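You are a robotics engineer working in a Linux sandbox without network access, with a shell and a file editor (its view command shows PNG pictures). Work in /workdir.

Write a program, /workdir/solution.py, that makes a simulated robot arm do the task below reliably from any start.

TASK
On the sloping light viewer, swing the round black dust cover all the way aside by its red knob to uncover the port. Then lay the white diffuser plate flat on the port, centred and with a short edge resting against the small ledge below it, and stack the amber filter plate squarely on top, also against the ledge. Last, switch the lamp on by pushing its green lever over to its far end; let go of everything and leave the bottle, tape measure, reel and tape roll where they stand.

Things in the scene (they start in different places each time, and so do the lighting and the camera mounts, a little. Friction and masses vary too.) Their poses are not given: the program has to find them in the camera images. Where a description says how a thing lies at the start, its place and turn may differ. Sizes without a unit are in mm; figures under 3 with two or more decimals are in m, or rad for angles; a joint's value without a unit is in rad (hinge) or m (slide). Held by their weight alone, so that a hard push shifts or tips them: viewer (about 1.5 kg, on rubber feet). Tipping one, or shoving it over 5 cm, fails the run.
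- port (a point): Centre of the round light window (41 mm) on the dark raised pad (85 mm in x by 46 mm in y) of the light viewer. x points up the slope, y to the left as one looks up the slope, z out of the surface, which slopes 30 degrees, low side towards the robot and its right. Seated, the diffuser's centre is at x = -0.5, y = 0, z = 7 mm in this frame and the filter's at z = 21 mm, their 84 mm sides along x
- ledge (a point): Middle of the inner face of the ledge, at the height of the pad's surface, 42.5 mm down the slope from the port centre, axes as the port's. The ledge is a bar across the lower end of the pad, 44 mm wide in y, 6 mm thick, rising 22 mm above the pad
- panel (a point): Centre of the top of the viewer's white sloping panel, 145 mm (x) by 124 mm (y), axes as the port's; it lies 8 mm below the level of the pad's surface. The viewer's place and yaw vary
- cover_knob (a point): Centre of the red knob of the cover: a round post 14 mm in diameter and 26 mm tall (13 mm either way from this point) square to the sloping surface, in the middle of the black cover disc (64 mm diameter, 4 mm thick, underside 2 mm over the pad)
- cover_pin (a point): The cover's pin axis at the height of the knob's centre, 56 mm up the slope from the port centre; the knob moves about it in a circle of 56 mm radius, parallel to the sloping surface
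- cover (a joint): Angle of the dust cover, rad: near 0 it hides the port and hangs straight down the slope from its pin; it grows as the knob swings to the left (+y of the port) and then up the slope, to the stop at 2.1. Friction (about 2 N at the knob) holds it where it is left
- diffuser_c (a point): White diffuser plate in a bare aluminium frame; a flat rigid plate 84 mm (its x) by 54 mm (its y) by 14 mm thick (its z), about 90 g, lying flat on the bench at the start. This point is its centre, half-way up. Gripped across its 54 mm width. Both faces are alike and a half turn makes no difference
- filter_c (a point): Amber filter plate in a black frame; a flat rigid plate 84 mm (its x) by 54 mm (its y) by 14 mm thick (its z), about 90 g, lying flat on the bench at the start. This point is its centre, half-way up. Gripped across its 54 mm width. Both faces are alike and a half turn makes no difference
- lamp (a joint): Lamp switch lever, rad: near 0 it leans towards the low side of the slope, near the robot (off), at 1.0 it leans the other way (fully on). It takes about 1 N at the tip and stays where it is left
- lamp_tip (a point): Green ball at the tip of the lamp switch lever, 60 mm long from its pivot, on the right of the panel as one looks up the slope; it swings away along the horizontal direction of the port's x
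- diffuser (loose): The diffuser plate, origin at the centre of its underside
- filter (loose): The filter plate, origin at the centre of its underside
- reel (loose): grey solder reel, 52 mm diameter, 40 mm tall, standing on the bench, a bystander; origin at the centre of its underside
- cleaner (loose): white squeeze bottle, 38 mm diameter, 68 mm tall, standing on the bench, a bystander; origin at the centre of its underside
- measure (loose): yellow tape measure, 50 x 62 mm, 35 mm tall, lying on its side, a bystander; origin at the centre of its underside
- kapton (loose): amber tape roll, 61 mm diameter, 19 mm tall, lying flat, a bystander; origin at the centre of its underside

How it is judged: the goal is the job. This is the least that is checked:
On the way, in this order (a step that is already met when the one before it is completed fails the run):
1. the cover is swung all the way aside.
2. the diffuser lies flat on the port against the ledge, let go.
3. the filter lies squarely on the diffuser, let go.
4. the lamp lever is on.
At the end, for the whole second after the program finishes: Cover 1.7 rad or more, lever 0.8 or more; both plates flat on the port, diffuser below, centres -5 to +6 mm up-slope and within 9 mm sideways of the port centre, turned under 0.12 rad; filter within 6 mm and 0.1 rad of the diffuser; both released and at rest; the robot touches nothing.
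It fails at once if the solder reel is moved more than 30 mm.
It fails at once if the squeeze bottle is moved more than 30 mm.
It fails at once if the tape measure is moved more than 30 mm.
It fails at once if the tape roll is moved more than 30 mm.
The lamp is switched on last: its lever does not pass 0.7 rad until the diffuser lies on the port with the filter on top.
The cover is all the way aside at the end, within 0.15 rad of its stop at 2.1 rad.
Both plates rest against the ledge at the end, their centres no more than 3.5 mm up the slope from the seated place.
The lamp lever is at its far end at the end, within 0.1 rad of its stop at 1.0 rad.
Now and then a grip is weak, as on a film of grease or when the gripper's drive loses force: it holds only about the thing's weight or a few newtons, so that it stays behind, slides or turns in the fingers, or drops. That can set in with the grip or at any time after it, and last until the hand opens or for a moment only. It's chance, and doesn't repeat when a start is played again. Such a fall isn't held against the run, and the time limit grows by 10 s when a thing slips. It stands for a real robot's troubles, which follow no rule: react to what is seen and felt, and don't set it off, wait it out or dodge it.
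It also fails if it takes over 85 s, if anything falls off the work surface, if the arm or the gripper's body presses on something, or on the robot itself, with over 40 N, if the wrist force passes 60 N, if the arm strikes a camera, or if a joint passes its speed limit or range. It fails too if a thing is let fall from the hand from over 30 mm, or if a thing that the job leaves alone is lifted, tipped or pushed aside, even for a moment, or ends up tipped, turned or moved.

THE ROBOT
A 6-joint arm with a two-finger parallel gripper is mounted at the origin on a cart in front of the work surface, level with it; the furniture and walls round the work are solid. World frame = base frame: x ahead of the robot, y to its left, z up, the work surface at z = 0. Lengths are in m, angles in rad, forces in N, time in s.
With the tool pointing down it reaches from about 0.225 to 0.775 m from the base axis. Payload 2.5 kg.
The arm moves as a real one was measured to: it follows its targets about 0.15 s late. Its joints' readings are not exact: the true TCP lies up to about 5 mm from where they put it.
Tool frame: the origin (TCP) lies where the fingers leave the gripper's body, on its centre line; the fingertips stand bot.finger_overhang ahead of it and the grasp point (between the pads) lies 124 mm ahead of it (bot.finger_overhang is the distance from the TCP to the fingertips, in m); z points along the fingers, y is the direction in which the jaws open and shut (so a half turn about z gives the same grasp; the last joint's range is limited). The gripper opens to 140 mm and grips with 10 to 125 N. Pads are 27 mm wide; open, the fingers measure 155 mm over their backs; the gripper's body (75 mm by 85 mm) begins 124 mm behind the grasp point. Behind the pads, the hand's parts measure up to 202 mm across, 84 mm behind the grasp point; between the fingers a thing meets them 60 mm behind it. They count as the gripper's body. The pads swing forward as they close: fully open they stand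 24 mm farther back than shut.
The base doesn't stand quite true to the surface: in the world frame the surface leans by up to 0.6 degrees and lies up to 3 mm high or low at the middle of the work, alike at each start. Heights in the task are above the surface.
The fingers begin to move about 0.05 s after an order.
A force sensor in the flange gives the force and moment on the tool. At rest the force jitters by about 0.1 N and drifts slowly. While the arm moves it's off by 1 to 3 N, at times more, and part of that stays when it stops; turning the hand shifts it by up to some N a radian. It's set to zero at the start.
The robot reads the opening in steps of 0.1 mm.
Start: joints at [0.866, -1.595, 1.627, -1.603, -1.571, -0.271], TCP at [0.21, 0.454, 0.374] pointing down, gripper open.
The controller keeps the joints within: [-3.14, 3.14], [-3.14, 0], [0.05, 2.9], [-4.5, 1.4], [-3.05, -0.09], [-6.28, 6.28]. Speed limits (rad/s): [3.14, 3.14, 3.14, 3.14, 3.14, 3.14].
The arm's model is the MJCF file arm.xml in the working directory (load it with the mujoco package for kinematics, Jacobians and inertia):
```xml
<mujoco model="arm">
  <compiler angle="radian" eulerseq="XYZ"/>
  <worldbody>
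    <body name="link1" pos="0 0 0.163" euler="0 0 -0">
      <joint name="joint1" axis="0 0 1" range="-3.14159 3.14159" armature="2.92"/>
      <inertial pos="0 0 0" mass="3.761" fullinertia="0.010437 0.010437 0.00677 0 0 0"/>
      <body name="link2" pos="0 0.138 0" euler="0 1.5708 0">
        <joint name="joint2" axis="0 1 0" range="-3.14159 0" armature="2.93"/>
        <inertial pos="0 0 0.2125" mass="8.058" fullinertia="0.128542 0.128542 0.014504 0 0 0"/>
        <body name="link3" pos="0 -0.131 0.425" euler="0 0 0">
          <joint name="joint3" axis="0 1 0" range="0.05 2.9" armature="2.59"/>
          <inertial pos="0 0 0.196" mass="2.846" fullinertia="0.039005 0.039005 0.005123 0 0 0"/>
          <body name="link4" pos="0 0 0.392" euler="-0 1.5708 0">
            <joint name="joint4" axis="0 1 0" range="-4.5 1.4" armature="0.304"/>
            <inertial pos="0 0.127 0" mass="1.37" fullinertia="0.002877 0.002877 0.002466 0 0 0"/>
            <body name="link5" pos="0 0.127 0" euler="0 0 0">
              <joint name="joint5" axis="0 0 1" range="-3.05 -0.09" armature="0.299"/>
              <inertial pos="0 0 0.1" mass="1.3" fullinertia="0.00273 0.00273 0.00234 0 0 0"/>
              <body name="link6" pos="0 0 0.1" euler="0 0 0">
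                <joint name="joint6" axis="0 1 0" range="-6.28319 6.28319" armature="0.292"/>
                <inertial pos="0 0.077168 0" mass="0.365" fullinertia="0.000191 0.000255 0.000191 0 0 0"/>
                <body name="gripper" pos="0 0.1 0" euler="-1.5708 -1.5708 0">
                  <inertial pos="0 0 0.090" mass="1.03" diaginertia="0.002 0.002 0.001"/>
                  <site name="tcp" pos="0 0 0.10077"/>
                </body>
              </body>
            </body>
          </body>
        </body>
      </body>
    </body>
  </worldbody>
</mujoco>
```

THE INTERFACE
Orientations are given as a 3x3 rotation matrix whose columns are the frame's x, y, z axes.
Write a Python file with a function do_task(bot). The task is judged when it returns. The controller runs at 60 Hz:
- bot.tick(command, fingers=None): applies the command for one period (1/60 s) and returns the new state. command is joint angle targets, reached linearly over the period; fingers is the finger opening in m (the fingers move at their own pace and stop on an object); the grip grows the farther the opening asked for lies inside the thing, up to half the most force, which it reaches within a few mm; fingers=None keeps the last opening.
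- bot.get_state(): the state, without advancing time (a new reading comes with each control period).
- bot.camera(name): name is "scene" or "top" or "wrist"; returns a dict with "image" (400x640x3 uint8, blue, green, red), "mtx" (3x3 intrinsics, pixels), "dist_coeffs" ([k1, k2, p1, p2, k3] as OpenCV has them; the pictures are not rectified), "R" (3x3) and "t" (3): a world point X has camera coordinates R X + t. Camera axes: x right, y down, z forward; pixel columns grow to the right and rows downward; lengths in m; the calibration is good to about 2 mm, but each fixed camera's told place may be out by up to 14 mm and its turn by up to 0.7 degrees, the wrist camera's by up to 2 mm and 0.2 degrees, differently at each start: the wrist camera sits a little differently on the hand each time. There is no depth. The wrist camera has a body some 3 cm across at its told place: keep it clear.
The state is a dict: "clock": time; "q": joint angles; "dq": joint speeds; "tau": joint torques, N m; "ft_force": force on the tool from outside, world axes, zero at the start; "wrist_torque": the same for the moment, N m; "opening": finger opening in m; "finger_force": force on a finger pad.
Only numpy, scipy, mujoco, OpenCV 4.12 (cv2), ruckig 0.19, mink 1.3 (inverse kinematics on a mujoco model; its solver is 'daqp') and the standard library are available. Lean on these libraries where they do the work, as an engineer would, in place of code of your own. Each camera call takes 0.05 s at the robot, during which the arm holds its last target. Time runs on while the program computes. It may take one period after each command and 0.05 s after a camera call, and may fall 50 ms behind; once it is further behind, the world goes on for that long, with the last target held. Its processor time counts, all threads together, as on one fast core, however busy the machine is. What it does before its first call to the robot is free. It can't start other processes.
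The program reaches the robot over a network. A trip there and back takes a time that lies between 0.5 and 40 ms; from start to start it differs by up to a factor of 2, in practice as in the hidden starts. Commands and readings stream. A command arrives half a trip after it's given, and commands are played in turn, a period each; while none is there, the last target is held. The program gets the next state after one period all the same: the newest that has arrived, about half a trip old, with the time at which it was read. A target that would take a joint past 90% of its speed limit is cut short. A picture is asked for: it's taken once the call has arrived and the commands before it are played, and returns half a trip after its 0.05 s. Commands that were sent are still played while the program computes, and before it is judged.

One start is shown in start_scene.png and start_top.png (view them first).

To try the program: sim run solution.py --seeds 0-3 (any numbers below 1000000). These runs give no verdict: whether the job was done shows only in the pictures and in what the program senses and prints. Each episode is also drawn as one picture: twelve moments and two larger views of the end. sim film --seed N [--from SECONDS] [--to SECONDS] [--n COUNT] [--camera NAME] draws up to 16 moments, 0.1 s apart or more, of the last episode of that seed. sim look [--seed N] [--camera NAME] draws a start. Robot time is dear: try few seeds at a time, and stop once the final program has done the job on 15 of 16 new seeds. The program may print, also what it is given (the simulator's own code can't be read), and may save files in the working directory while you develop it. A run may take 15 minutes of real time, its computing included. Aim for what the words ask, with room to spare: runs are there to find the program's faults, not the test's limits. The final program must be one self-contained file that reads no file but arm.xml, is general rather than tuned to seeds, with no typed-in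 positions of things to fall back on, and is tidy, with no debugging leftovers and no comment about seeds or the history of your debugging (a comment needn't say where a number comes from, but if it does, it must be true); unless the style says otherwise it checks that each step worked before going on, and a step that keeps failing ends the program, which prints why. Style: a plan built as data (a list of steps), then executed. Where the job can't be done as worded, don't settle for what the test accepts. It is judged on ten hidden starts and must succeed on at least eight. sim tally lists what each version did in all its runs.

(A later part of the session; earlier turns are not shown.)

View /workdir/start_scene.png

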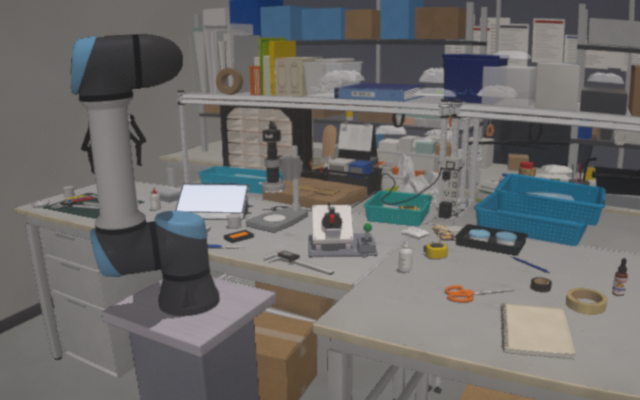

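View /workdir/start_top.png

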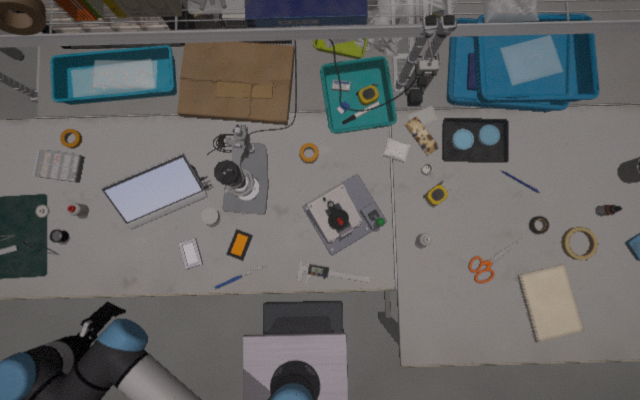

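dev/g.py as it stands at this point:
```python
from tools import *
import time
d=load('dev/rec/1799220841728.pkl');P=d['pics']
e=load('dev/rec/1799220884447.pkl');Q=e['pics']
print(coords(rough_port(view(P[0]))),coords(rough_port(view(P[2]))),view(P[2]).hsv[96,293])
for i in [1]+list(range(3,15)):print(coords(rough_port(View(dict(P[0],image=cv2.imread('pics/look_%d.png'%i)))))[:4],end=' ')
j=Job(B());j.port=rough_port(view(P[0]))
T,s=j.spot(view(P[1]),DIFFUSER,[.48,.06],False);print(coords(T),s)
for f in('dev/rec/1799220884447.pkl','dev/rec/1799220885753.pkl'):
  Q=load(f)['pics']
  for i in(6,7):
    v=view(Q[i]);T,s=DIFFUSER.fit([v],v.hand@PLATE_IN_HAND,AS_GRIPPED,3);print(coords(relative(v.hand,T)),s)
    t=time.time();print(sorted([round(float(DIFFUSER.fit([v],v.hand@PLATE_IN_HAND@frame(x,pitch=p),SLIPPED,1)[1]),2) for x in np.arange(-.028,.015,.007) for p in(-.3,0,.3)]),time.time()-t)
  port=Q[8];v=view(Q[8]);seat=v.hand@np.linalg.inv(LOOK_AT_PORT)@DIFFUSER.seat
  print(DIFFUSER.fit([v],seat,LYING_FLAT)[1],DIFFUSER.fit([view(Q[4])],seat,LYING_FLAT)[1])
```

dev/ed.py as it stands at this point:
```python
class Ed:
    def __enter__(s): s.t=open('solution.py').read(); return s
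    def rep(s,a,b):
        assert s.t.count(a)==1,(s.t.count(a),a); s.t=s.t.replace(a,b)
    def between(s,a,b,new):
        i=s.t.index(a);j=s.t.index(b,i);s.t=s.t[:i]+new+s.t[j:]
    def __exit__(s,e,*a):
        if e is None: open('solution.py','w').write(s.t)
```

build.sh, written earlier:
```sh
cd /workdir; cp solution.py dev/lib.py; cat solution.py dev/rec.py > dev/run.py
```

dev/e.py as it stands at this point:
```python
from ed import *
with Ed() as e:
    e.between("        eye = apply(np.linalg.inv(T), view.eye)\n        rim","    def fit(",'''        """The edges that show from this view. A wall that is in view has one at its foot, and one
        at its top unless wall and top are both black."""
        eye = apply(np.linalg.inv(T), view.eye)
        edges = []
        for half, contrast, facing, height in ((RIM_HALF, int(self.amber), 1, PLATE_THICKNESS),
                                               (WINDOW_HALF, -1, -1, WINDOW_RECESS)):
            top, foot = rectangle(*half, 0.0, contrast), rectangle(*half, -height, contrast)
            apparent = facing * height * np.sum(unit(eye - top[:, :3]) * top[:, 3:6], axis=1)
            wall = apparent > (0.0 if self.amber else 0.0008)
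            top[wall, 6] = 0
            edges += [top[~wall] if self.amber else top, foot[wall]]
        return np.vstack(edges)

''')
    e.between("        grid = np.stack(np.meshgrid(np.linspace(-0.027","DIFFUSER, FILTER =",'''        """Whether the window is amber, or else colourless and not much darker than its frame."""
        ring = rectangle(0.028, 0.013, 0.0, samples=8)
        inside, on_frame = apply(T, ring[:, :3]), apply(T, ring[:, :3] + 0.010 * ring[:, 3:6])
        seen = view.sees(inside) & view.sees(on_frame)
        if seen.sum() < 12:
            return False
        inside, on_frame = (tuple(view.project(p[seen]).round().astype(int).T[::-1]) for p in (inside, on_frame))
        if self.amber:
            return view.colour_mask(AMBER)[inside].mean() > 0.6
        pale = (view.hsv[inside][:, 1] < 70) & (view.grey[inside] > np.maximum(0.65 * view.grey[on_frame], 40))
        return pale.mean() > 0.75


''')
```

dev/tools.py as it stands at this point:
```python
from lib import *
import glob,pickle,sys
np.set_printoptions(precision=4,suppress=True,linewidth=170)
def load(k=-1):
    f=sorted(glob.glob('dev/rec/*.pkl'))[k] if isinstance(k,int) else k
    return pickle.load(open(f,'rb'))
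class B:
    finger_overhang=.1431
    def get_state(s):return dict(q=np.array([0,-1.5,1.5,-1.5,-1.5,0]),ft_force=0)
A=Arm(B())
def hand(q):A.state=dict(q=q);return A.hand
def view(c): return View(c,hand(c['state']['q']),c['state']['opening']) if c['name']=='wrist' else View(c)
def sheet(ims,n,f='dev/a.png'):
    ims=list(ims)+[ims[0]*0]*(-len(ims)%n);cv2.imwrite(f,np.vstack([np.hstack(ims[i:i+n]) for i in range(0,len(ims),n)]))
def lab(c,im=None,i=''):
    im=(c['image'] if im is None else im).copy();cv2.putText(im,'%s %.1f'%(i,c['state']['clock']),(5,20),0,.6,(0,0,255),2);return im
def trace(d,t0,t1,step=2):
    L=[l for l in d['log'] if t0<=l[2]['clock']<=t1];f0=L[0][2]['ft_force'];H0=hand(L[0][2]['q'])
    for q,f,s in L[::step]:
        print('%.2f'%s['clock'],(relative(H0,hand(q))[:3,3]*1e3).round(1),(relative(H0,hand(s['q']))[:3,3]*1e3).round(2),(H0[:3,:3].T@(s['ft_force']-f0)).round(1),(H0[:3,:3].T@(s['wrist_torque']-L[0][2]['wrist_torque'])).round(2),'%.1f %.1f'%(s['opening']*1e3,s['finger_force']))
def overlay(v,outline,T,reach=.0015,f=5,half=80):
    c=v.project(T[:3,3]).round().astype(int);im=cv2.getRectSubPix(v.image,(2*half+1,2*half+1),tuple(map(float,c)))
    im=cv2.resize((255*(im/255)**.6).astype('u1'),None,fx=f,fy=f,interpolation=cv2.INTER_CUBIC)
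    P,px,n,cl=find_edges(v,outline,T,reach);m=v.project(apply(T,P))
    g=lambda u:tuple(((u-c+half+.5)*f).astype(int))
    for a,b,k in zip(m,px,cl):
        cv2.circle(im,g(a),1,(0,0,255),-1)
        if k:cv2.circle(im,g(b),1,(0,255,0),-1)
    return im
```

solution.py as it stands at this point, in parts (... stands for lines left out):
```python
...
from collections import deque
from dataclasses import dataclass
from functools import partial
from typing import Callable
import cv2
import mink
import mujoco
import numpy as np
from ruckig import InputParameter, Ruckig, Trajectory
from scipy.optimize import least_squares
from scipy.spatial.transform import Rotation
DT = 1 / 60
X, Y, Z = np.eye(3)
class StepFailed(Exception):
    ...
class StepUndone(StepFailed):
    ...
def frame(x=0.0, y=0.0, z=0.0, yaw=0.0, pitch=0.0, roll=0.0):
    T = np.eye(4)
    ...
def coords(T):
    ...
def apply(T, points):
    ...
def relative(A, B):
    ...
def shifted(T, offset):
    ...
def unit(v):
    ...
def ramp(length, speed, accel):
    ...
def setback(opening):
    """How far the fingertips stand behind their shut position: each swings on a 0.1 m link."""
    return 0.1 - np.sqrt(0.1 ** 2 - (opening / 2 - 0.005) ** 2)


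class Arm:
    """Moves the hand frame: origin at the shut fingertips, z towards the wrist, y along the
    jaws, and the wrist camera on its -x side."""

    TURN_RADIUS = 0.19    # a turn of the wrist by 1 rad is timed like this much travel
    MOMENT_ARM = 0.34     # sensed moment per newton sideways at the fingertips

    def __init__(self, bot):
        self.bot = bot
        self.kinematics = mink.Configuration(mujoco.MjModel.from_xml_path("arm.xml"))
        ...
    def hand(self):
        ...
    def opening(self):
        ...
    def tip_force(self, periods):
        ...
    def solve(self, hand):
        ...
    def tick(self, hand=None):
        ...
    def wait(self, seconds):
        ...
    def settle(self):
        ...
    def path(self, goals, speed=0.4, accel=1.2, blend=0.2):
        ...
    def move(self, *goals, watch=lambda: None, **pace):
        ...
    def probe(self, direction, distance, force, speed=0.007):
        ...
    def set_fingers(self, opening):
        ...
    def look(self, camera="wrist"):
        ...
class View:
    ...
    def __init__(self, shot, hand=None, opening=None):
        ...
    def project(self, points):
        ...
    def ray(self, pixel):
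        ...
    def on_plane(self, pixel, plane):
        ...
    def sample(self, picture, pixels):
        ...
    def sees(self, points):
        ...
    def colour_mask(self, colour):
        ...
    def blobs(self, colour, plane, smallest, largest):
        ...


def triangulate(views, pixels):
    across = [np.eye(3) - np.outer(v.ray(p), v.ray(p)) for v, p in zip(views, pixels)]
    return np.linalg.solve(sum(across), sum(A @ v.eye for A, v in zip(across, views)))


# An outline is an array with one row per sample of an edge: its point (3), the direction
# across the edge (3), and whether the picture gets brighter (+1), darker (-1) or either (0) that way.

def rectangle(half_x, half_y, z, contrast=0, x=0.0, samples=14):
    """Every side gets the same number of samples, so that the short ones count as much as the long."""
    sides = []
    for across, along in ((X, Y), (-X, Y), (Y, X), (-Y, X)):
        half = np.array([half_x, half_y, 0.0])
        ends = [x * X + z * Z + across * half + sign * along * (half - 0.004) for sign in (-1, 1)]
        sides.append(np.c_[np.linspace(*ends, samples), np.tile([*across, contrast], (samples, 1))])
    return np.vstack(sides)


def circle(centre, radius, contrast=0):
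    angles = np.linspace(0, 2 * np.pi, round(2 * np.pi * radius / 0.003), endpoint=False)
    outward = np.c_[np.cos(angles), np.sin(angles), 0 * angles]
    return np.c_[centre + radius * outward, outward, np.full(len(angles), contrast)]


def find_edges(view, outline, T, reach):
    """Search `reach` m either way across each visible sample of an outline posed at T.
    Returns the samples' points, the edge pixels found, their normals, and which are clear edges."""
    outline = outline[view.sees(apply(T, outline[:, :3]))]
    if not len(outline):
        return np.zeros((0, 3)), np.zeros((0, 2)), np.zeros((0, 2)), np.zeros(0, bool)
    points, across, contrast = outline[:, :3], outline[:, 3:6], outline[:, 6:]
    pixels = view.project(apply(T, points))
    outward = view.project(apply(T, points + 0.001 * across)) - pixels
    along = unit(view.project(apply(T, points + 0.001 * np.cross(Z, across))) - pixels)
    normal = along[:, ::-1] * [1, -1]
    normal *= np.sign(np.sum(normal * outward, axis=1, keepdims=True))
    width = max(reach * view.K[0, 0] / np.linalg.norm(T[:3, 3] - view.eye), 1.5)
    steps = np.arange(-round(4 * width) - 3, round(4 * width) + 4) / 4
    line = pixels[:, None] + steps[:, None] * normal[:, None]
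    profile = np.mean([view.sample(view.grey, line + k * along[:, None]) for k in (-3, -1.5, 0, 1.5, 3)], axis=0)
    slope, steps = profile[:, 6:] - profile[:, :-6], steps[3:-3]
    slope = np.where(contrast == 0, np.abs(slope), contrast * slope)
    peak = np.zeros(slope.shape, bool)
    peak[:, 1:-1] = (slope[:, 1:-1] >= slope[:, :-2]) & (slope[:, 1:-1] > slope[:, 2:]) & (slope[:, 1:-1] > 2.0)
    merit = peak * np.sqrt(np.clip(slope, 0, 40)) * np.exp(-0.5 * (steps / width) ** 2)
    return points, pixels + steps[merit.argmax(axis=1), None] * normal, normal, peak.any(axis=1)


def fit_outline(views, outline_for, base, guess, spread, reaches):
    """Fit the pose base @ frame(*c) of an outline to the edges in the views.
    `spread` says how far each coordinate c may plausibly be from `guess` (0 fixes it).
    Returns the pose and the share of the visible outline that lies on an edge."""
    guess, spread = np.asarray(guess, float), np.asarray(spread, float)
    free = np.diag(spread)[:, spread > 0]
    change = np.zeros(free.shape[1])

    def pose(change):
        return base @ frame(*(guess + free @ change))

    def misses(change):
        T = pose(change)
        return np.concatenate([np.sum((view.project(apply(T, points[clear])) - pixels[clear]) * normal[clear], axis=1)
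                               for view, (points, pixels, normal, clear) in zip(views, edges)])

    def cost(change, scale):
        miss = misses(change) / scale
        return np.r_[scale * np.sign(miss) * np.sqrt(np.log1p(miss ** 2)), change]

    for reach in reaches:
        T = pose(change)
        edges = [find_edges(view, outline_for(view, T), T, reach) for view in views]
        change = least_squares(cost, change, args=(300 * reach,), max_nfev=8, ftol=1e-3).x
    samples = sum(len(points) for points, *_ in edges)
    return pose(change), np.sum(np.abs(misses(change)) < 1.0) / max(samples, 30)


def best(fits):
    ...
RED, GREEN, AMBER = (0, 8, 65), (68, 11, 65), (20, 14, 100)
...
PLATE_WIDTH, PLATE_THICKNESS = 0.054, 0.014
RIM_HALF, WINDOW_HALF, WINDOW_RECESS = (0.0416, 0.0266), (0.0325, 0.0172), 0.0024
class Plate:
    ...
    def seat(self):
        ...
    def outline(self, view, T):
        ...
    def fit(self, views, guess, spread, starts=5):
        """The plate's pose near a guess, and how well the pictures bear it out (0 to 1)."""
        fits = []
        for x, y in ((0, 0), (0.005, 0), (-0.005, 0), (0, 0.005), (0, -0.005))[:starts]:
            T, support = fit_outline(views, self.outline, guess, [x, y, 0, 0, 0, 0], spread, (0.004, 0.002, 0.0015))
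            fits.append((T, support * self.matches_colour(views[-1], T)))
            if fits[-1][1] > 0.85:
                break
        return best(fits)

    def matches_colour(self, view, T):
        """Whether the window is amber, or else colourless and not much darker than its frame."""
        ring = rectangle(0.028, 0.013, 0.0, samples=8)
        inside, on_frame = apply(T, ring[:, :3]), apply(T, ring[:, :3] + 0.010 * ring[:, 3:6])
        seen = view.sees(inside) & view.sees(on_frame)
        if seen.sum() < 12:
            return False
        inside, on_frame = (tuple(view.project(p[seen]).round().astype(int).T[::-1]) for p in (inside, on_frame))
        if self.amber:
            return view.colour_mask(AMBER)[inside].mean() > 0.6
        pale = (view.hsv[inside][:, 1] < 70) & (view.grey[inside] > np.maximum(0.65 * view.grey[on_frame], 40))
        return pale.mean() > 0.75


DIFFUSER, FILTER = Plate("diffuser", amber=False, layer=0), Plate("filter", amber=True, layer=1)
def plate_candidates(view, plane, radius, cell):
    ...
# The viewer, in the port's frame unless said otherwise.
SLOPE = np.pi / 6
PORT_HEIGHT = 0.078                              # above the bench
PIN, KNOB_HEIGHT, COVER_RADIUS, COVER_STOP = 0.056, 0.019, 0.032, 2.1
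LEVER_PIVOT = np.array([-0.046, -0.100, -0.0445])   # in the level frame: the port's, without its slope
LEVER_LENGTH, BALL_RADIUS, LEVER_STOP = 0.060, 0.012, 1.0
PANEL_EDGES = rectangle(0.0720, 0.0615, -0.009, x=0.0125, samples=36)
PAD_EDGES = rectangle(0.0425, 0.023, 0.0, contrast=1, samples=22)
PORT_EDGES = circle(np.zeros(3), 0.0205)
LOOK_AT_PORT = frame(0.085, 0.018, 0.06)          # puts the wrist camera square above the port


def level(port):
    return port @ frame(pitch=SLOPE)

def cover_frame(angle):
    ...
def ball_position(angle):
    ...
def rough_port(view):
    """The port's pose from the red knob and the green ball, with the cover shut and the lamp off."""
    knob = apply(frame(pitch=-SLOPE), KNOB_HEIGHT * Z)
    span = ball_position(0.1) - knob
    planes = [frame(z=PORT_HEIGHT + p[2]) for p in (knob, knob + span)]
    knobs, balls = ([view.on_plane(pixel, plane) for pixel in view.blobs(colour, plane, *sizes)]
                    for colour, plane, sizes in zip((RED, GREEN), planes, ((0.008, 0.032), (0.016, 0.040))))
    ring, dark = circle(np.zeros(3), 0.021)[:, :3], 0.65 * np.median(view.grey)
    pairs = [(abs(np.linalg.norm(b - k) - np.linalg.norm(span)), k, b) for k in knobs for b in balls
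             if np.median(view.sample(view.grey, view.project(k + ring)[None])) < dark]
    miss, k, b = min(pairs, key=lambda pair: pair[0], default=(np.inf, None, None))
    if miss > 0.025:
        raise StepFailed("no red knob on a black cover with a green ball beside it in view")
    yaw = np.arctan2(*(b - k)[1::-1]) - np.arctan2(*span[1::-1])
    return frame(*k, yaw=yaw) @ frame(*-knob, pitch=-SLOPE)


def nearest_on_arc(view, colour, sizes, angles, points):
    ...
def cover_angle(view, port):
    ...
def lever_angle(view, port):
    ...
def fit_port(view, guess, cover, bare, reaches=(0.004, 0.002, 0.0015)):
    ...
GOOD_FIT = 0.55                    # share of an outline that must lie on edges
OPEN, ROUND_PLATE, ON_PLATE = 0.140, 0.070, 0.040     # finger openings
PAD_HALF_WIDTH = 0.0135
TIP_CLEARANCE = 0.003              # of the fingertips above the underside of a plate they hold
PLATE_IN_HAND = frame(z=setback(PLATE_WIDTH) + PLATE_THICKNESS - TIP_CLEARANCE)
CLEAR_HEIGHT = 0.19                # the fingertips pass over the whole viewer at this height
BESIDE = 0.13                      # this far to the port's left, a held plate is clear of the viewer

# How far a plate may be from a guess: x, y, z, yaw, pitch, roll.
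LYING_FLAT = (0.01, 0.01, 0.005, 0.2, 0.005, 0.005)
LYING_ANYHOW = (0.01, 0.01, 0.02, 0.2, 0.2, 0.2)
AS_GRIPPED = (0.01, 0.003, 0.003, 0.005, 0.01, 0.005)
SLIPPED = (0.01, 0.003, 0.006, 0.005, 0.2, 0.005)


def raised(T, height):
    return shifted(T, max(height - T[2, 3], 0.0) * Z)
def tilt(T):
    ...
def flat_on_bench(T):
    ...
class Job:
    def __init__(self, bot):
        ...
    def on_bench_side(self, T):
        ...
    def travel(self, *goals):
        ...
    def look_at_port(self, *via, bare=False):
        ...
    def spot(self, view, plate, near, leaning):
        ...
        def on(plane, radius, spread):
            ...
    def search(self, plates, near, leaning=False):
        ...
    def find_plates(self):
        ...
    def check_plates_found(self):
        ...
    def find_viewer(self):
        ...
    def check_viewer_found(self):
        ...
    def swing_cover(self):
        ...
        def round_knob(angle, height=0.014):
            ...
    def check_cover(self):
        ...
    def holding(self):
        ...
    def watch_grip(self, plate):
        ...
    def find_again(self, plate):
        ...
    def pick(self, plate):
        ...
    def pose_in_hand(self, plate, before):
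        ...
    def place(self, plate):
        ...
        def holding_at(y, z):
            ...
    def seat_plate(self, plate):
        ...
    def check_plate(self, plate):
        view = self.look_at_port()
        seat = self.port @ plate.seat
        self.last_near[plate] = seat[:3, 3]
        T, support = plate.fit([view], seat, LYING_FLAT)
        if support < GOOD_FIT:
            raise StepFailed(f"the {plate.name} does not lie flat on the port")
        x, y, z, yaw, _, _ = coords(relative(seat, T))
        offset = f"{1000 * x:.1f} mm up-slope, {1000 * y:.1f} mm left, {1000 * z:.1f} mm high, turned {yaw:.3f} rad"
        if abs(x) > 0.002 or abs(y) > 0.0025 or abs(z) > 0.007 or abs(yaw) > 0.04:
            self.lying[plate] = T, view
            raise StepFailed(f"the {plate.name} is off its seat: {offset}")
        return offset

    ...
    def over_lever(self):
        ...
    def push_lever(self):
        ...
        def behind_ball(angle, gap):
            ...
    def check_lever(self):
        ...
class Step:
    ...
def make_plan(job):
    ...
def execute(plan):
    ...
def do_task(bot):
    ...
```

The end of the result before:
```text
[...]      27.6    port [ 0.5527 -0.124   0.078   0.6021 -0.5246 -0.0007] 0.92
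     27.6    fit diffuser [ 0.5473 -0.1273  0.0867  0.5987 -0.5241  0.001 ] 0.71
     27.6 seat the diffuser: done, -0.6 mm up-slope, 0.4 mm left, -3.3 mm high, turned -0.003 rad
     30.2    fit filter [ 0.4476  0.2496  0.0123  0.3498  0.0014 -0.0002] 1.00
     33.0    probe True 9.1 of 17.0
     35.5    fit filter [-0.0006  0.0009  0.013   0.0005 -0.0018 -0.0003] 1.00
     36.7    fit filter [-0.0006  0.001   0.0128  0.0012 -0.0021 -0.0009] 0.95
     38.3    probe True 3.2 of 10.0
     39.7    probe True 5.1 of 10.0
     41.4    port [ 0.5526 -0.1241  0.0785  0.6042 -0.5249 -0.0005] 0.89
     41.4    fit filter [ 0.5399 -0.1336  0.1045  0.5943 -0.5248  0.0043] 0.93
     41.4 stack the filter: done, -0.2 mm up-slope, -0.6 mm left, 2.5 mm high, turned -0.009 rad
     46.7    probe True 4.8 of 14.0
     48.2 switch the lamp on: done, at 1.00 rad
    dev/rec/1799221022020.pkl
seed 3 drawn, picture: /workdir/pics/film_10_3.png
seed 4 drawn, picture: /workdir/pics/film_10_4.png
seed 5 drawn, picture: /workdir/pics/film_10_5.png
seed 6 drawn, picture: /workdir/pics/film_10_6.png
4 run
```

```bash
cd /workdir; cat > dev/g.py <<'E'
from tools import *
ims=[]
def sh(v,g,sp):
    T,s=DIFFUSER.fit([v],g,sp);print(coords(relative(g,T)),s);ims.append(overlay(v,DIFFUSER.outline(v,T),T,f=4,half=70))
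for f,T0 in(('1799221021588',(0.4529,0.2521,0.0073,-0.3018)),('1799221035767',(0.429,0.1381,0.0095,-0.4845)),('1799221022020',(0.4945,0.0884,0.0086,0.3527))):
    Q=load('dev/rec/%s.pkl'%f)['pics']
    sh(view(Q[5]),frame(*T0),LYING_FLAT)
    v=view(Q[7]);sh(v,v.hand@PLATE_IN_HAND,AS_GRIPPED)
    v=view(Q[8]);sh(v,v.hand@np.linalg.inv(LOOK_AT_PORT)@DIFFUSER.seat,LYING_FLAT)
sheet(ims,3)
e=load('dev/rec/1799221035767.pkl')
q=np.array([l[2]['dq'] for l in e['log']]);t=np.array([l[2]['clock'] for l in e['log']]);m=abs(q).max(1)>2.4;print(np.c_[t[m],q[m]][::4].round(1))
E
python dev/g.py
```

View /workdir/dev/a.png

```text
[ 0.0023  0.0001 -0.0041 -0.0003 -0.0007  0.0001] 0.8571428571428571
[-0.001   0.0007 -0.002   0.0011  0.0038 -0.0003] 0.7295081967213115
[-0.0006 -0.0012 -0.0044 -0.0081  0.0001  0.0001] 0.6964285714285714
[-0.     -0.     -0.0001  0.0013 -0.0005 -0.0005] 0.8785714285714286
[-0.0012  0.0014 -0.0011  0.0007  0.0023 -0.    ] 0.7107438016528925
[-0.0066  0.0007 -0.0084 -0.0056  0.0001 -0.    ] 0.6696428571428571
[ 0.0001  0.0001 -0.0012 -0.0027 -0.0003  0.0002] 0.7
[-0.0021 -0.      0.0002 -0.0002  0.0052 -0.    ] 0.7049180327868853
[-0.0005  0.0003 -0.0044  0.0003  0.0005 -0.    ] 0.7142857142857143
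[[ 3.7 -1.9 -0.6  0.7  0.1  1.  -2.4]
 [ 3.8 -2.  -0.5  0.6  0.3  1.  -2.5]
 [ 3.9 -1.9 -0.3  0.4  0.5  0.9 -2.6]
 [15.9  1.3  0.3 -0.1 -0.7 -0.8  2.5]
 [15.9  1.4  0.5 -0.2 -0.6 -0.9  2.7]
 [16.   1.4  0.7 -0.3 -0.4 -1.   2.7]
 [16.1  1.4  0.8 -0.5 -0.2 -0.9  2.8]
 [16.1  1.3  0.9 -0.6  0.1 -0.8  2.8]
 [16.2  1.1  0.9 -0.7  0.3 -0.7  2.6]
 [21.1 -1.  -0.7  0.6 -0.4  0.8 -2.5]
 [21.2 -1.2 -0.6  0.5 -0.2  0.9 -2.6]
 [21.3 -1.2 -0.5  0.4  0.1  1.  -2.7]
 [21.3 -1.2 -0.4  0.3  0.3  1.  -2.5]
 [43.2  1.8  0.4 -0.1 -0.8 -0.9  2.6]
 [43.3  1.9  0.6 -0.2 -0.7 -1.   2.7]
 [43.4  1.9  0.8 -0.4 -0.5 -1.   2.7]
 [43.4  1.8  0.9 -0.5 -0.2 -0.9  2.6]
 [43.5  1.6  1.  -0.6 -0.  -0.7  2.4]
 [49.1 -1.7 -0.8  0.5  0.1  0.9 -2.5]
 [49.2 -1.8 -0.6  0.4  0.3  1.  -2.6]
 [49.2 -1.8 -0.4  0.2  0.5  1.  -2.6]]
```

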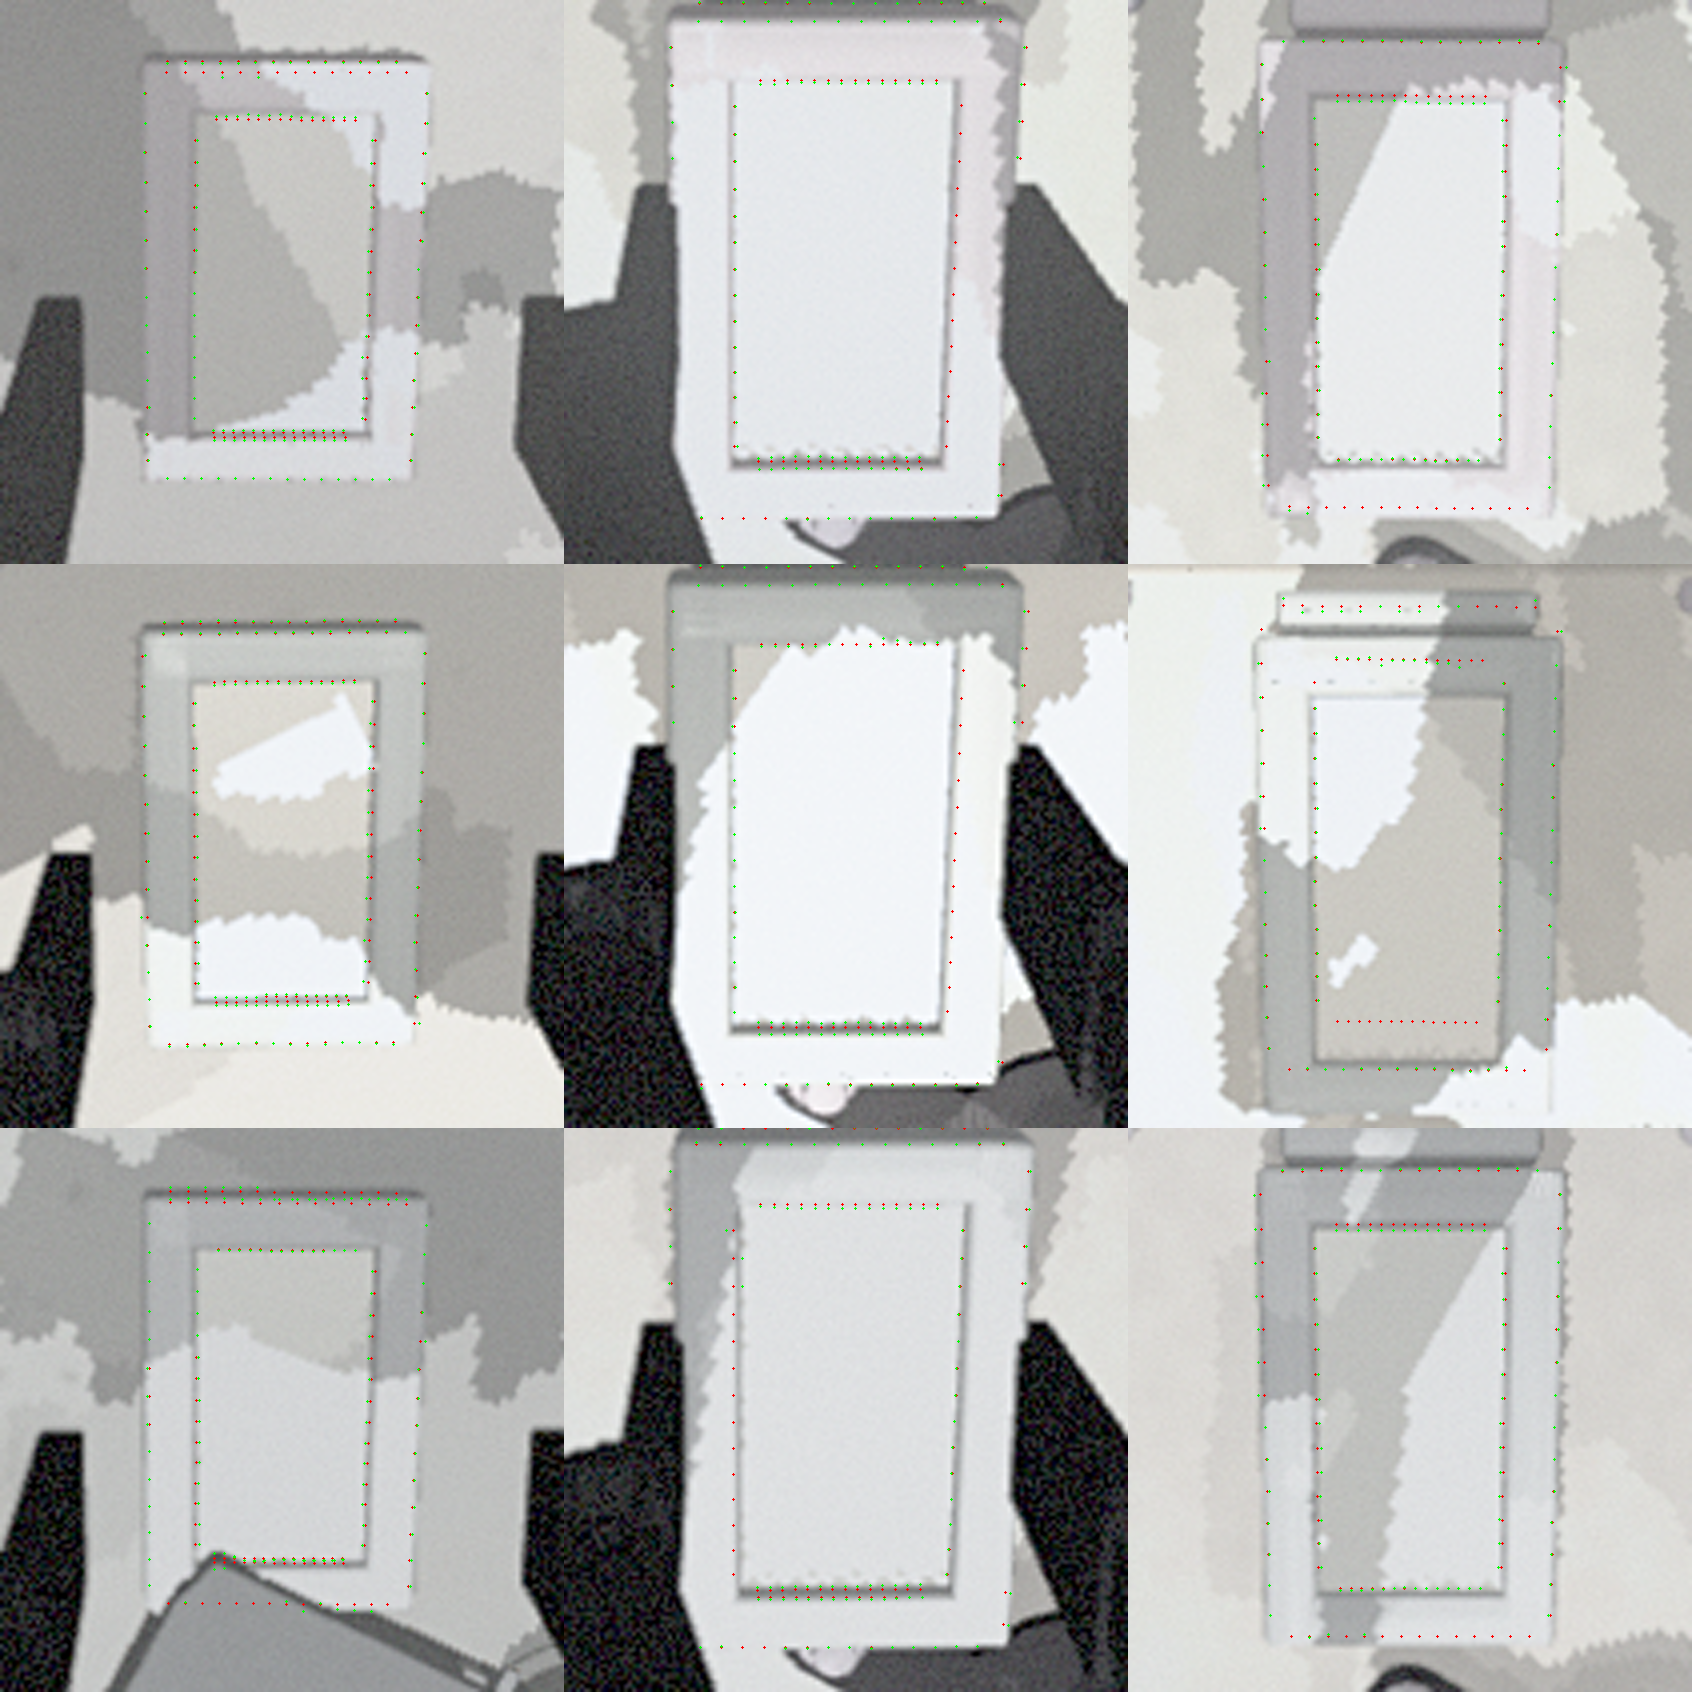

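```bash
cd /workdir; cat > dev/e.py <<'E'
from ed import *
with Ed() as e:
    e.rep("TURN_RADIUS = 0.19 ","TURN_RADIUS = 0.24 ")
    e.between("# An outline is an array","def rectangle",'''# An outline is an array with one row per sample of an edge: its point (3), the outward direction
# across the edge (3), and what the picture does that way.
DARKER, EITHER, BRIGHTER, DARK_LINE = -1, 0, 1, 2


''')
    e.rep("def rectangle(half_x, half_y, z, contrast=0,","def rectangle(half_x, half_y, z, contrast=EITHER,")
    e.rep("def circle(centre, radius, contrast=0):","def circle(radius):")
    e.rep("np.c_[centre + radius * outward, outward, np.full(len(angles), contrast)]","np.c_[radius * outward, outward, np.full(len(angles), EITHER)]")
    e.rep("circle(np.zeros(3), 0.0205)","circle(0.0205)")
    e.rep("circle(np.zeros(3), 0.021)","circle(0.021)")
    e.rep("0.0, contrast=1, samples=22)","0.0, BRIGHTER, samples=22)")
    e.rep("their normals, and which are clear edges.","their normals, and how clear each is (0 to 1).")
    e.rep("np.zeros((0, 2)), np.zeros(0, bool)","np.zeros((0, 2)), np.zeros(0)")
    e.rep("steps = np.arange(-round(4 * width) - 3, round(4 * width) + 4) / 4","steps = np.arange(-round(4 * width) - 8, round(4 * width) + 9) / 4")
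    e.between("    slope, steps = profile[:, 6:]","def fit_outline",'''    slope = profile[:, 11:-5] - profile[:, 5:-11]
    dip = (profile[:, 16:] + profile[:, :-16]) / 2 - profile[:, 8:-8]
    response = np.select([contrast == EITHER, contrast == DARK_LINE], [np.abs(slope), dip], contrast * slope)
    clarity = np.clip((response - 1.5) / 3.0, 0.0, 1.0)
    clarity[:, [0, -1]] = 0
    clarity[:, 1:-1] *= (response[:, 1:-1] >= response[:, :-2]) & (response[:, 1:-1] > response[:, 2:])
    steps = steps[8:-8]
    choice = np.argmax(clarity * np.sqrt(np.clip(response, 0, 30)) * np.exp(-0.5 * (steps / width) ** 2), axis=1)
    return points, pixels + steps[choice, None] * normal, normal, clarity[np.arange(len(choice)), choice]


''')
    e.rep('''np.sum((view.project(apply(T, points[clear])) - pixels[clear]) * normal[clear], axis=1)
                               for view, (points, pixels, normal, clear) in zip(views, edges)])''','''np.sum((view.project(apply(T, points)) - pixels) * normal, axis=1)
                               for view, (points, pixels, normal, _) in zip(views, edges)])''')
    e.rep("np.sqrt(np.log1p(miss ** 2))","np.sqrt(clarity * np.log1p(miss ** 2))")
    e.rep("        change = least_squares(","        clarity = np.concatenate([found[3] for found in edges])\n        change = least_squares(")
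    e.between("    samples = sum(len(points)","\n\ndef best",'''    return pose(change), clarity[np.abs(misses(change)) < 1.0].sum() / max(len(clarity), 30)
''')
    e.between('        """The edges that show from this view.',"    def fit(",'''        """The edges that show from this view. A wall that is in view has one at its foot, and one
        at its top unless wall and top are both black."""
        eye = apply(np.linalg.inv(T), view.eye)

        def facing(edges):
            return np.sum(unit(eye - edges[:, :3]) * edges[:, 3:6], axis=1)

        if self.amber:
            rim, window = rectangle(*RIM_HALF, 0.0, BRIGHTER), rectangle(*WINDOW_HALF, 0.0, DARKER)
            rim[facing(rim) > 0, 2] = -PLATE_THICKNESS
            window[facing(window) < 0, 2] = -WINDOW_RECESS
            return np.vstack([rim, window])
        rim, foot = rectangle(*RIM_HALF, 0.0), rectangle(*RIM_HALF, -PLATE_THICKNESS)
        # White on white, the window's shaded wall is what shows best.
        groove = rectangle(*np.add(WINDOW_HALF, 0.0005), -WINDOW_RECESS / 2, DARK_LINE, samples=20)
        return np.vstack([rim, foot[facing(foot) > 0.1], groove])

''')
    e.between("        fits = []\n        for x, y in","    def matches_colour",'''        pose, support = guess, 0.0
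        for x, y in ((0, 0), (0.005, 0), (-0.005, 0), (0, 0.005), (0, -0.005))[:starts]:
            T, share = fit_outline(views, self.outline, guess, [x, y, 0, 0, 0, 0], spread, (0.004, 0.002, 0.0015))
            if share > support + 0.05 and self.matches_colour(views[-1], T):
                pose, support = T, share
            if support > 0.8:
                break
        return pose, support

''')
    e.rep("LYING_ANYHOW = (","SEATED = (0.01, 0.01, 0.001, 0.2, 0.003, 0.003)\nLYING_ANYHOW = (")
    e.rep("plate.fit([view], seat, LYING_FLAT)","plate.fit([view], seat, SEATED)")
E
python dev/e.py; sh dev/build.sh
python - <<'E'
s=open('/workdir/dev/run.py').read()
s+='''
VERBOSE=False
_mp=make_plan
def make_plan(job): return _mp(job)[:1]
'''
open('/workdir/dev/survey.py','w').write(s)
E
sim run dev/survey.py --seeds 7-22 | grep -E "seed.*ran|find|Stop|rror"
cat > dev/bench.py <<'E'
from tools import *
np.set_printoptions(precision=1,suppress=True,linewidth=200)
mm=lambda T:coords(T)*1e3
for f in sorted(glob.glob('dev/rec/*.pkl'))[1:]:
    Q=load(f)['pics'];top=view(Q[0]);v=view(Q[1]);out=f[-10:-4]
    near=v.hand[:3,3];C=[T for T in plate_candidates(v,frame(*near[:2],.014),.35,.002) if DIFFUSER.matches_colour(v,T)]
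    F=[DIFFUSER.fit([v],T,LYING_FLAT) for T in C[:4]];out+=' survey '+' '.join('%.2f@%.2f'%(s,T[0,3]) for T,s in F)
    if len(Q)>9 and len(sys.argv)>1:
        T=best(F)[0];T=T if T[0,0]>0 else T@frame(yaw=np.pi);T2,s=DIFFUSER.fit([view(Q[5])],T,LYING_FLAT);out+='\n    hover %s %.2f'%(mm(relative(T,T2))[:4],s)
        for i in(6,7):
            w=view(Q[i]);T,s=DIFFUSER.fit([w],w.hand@PLATE_IN_HAND,AS_GRIPPED,3)
            al=[DIFFUSER.fit([w],w.hand@PLATE_IN_HAND@frame(x,pitch=p),SLIPPED,1) for x in np.arange(-.028,.015,.007) for p in(-.3,0,.3)]
            out+=' hand %s %.2f/%.2f'%(mm(relative(w.hand,T))[[0,1,2,4]],s,max([b for a,b in al if np.abs(mm(relative(T,a))/[3,3,5,99,100,99]).max()>1]))
        w=view(Q[8]);g=w.hand@np.linalg.inv(LOOK_AT_PORT);p,sp=fit_port(w,g,2.1,False);seat=p@DIFFUSER.seat
        T,s=DIFFUSER.fit([w],seat,SEATED);out+=' port %.2f seat %s %.2f empty %.2f'%(sp,mm(relative(seat,T))[:4],s,DIFFUSER.fit([view(Q[4])],seat,SEATED)[1])
        out+=' off6 %s'%mm(relative(seat@frame(-.006),DIFFUSER.fit([w],seat@frame(-.006),SEATED)[0]))[:2]
    print(out)
E
python dev/bench.py 1
```

```text
seed 7: ran (4.78 s, 0.71 s of it while the program computed)
      2.9 find the plates: done, diffuser at 0.456, 0.324, filter at 0.461, 0.076
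seed 8: ran (4.47 s, 0.62 s of it while the program computed)
      2.6 find the plates: done, diffuser at 0.425, 0.157, filter at 0.406, 0.256
seed 9: ran (4.46 s, 0.66 s of it while the program computed)
      2.6 find the plates: done, diffuser at 0.416, 0.092, filter at 0.426, 0.323
seed 10: ran (4.71 s, 0.62 s of it while the program computed)
      2.9 find the plates: done, diffuser at 0.451, 0.345, filter at 0.441, 0.041
seed 11: ran (4.41 s, 0.61 s of it while the program computed)
      2.6 find the plates: done, diffuser at 0.440, 0.186, filter at 0.463, 0.334
seed 12: ran (4.88 s, 0.82 s of it while the program computed)
      2.9 find the plates: done, diffuser at 0.416, 0.315, filter at 0.476, 0.095
seed 13: ran (4.46 s, 0.68 s of it while the program computed)
      2.6 find the plates: done, diffuser at 0.450, 0.120, filter at 0.432, 0.335
seed 14: ran (4.51 s, 0.66 s of it while the program computed)
      2.6 find the plates: done, diffuser at 0.505, 0.140, filter at 0.453, 0.261
seed 15: ran (4.51 s, 0.68 s of it while the program computed)
      2.6 find the plates: done, diffuser at 0.501, 0.122, filter at 0.410, 0.262
seed 16: ran (4.61 s, 0.57 s of it while the program computed)
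      2.8 find the plates: done, diffuser at 0.466, 0.313, filter at 0.413, 0.102
seed 17: ran (4.42 s, 0.61 s of it while the program computed)
      2.6 find the plates: done, diffuser at 0.460, 0.099, filter at 0.429, 0.274
seed 18: ran (4.44 s, 0.59 s of it while the program computed)
      2.6 find the plates: done, diffuser at 0.511, 0.067, filter at 0.398, 0.253
seed 19: ran (4.4 s, 0.57 s of it while the program computed)
      2.6 find the plates: done, filter at 0.452, 0.283, diffuser at 0.496, 0.131
seed 20: ran (4.54 s, 0.7 s of it while the program computed)
      2.6 find the plates: done, diffuser at 0.459, 0.050, filter at 0.400, 0.273
seed 21: ran (4.4 s, 0.63 s of it while the program computed)
      2.6 find the plates: done, filter at 0.425, 0.345, diffuser at 0.482, 0.111
seed 22: ran (4.53 s, 0.7 s of it while the program computed)
      2.6 find the plates: done, diffuser at 0.477, 0.080, filter at 0.423, 0.286
841728 survey 0.99@0.48 0.40@0.78 0.30@0.35 0.32@0.56
884447 survey 0.91@0.42 0.43@0.62 0.40@0.48 0.35@0.57
    hover [-2.2  1.   3.2  0.3] 0.92 hand [-0.3  1.1 10.8  1.9] 0.86/0.63 hand [-0.5  1.  11.3  3.8] 0.85/0.69 port 0.89 seat [ -0.1  -1.   -0.5 -11. ] 0.87 empty 0.33 off6 [ 5.9 -1. ]
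885753 survey 0.99@0.42 0.51@0.79 0.46@0.64 0.35@0.75
    hover [-2.2 -3.5  4.4 -1.2] 0.97 hand [-0.4  0.7 10.7  2.4] 0.88/0.79 hand [-0.3  0.7 10.2  6.2] 0.85/0.67 port 0.88 seat [ 0.2 -0.9 -0.8 -5.3] 0.87 empty 0.33 off6 [ 6.3 -0.8]
021588 survey 0.93@0.46 0.41@0.76 0.44@0.35 0.38@0.52
    hover [-1.9 -0.9  2.6 -5.9] 0.94 hand [-0.4  0.6  8.4  3. ] 0.88/0.67 hand [-0.4  0.5  8.6  4.5] 0.87/0.64 port 0.92 seat [-0.1 -1.5 -0.9 -9.6] 0.89 empty 0.33 off6 [ 5.9 -1.5]
022020 survey 0.79@0.49 0.48@0.76 0.33@0.75 0.35@0.74
    hover [-0.6  0.3 -3.2  0.6] 0.93 hand [-1.6  0.9 11.1  0.6] 0.85/0.74 hand [-1.6  1.  11.6 -1. ] 0.87/0.71 port 0.93 seat [-0.   0.4 -0.8 -0.5] 0.90 empty 0.29 off6 [6.  0.4]
023772 survey 0.94@0.48 0.46@0.79 0.31@0.50 0.53@0.63
    hover [-2.   0.9 -0.5  7.1] 0.81 hand [-0.6  0.5 11.1  1.3] 0.87/0.70 hand [-0.8  0.5 10.9  6.5] 0.90/0.65 port 0.90 seat [ 0.1 -0.9 -0.  -6.9] 0.85 empty 0.37 off6 [ 6.  -0.8]
035767 survey 0.91@0.43 0.38@0.65 0.29@0.70 0.40@0.54
    hover [-2.  -0.   3.1  7.1] 0.99 hand [-0.7  1.  10.   0.3] 0.77/0.73 hand [-0.8  1.1 10.2 -1.2] 0.79/0.65 port 0.89 seat [-0.   0.7 -0.8 -9.1] 0.89 empty 0.00 off6 [6.  0.7]
099728 survey 0.87@0.42 0.41@0.76 0.30@0.75 0.32@0.55
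099873 survey 0.91@0.43 0.23@0.40 0.35@0.32 0.38@0.74
100038 survey 0.99@0.45 0.27@0.57 0.51@0.32 0.30@0.52
100371 survey 1.00@0.46 0.34@0.70 0.31@0.61 0.36@0.43
106490 survey 1.00@0.44 0.41@0.76 0.35@0.75 0.35@0.55
107204 survey 0.81@0.45 0.47@0.77 0.28@0.74 0.30@0.54
107351 survey 0.99@0.42 0.51@0.53 0.39@0.54 0.53@0.57
108444 survey 0.59@0.50 0.45@0.76 0.38@0.75 0.15@0.61
114318 survey 0.92@0.50 0.35@0.35 0.34@0.56 0.36@0.75
115006 survey 0.91@0.46 0.53@0.76 0.30@0.63 0.38@0.75
115107 survey 0.98@0.47 0.51@0.26 0.41@0.26 0.41@0.50
116215 survey 0.99@0.51 0.44@0.32 0.39@0.51 0.35@0.55
122076 survey 0.82@0.50 0.39@0.74 0.33@0.50 0.26@0.54
122361 survey 0.85@0.48 0.46@0.75 0.37@0.65 0.34@0.75
122411 survey 0.90@0.46 0.32@0.56 0.31@0.51 0.36@0.62
124200 survey 0.88@0.48 0.54@0.76 0.24@0.62 0.33@0.75
```

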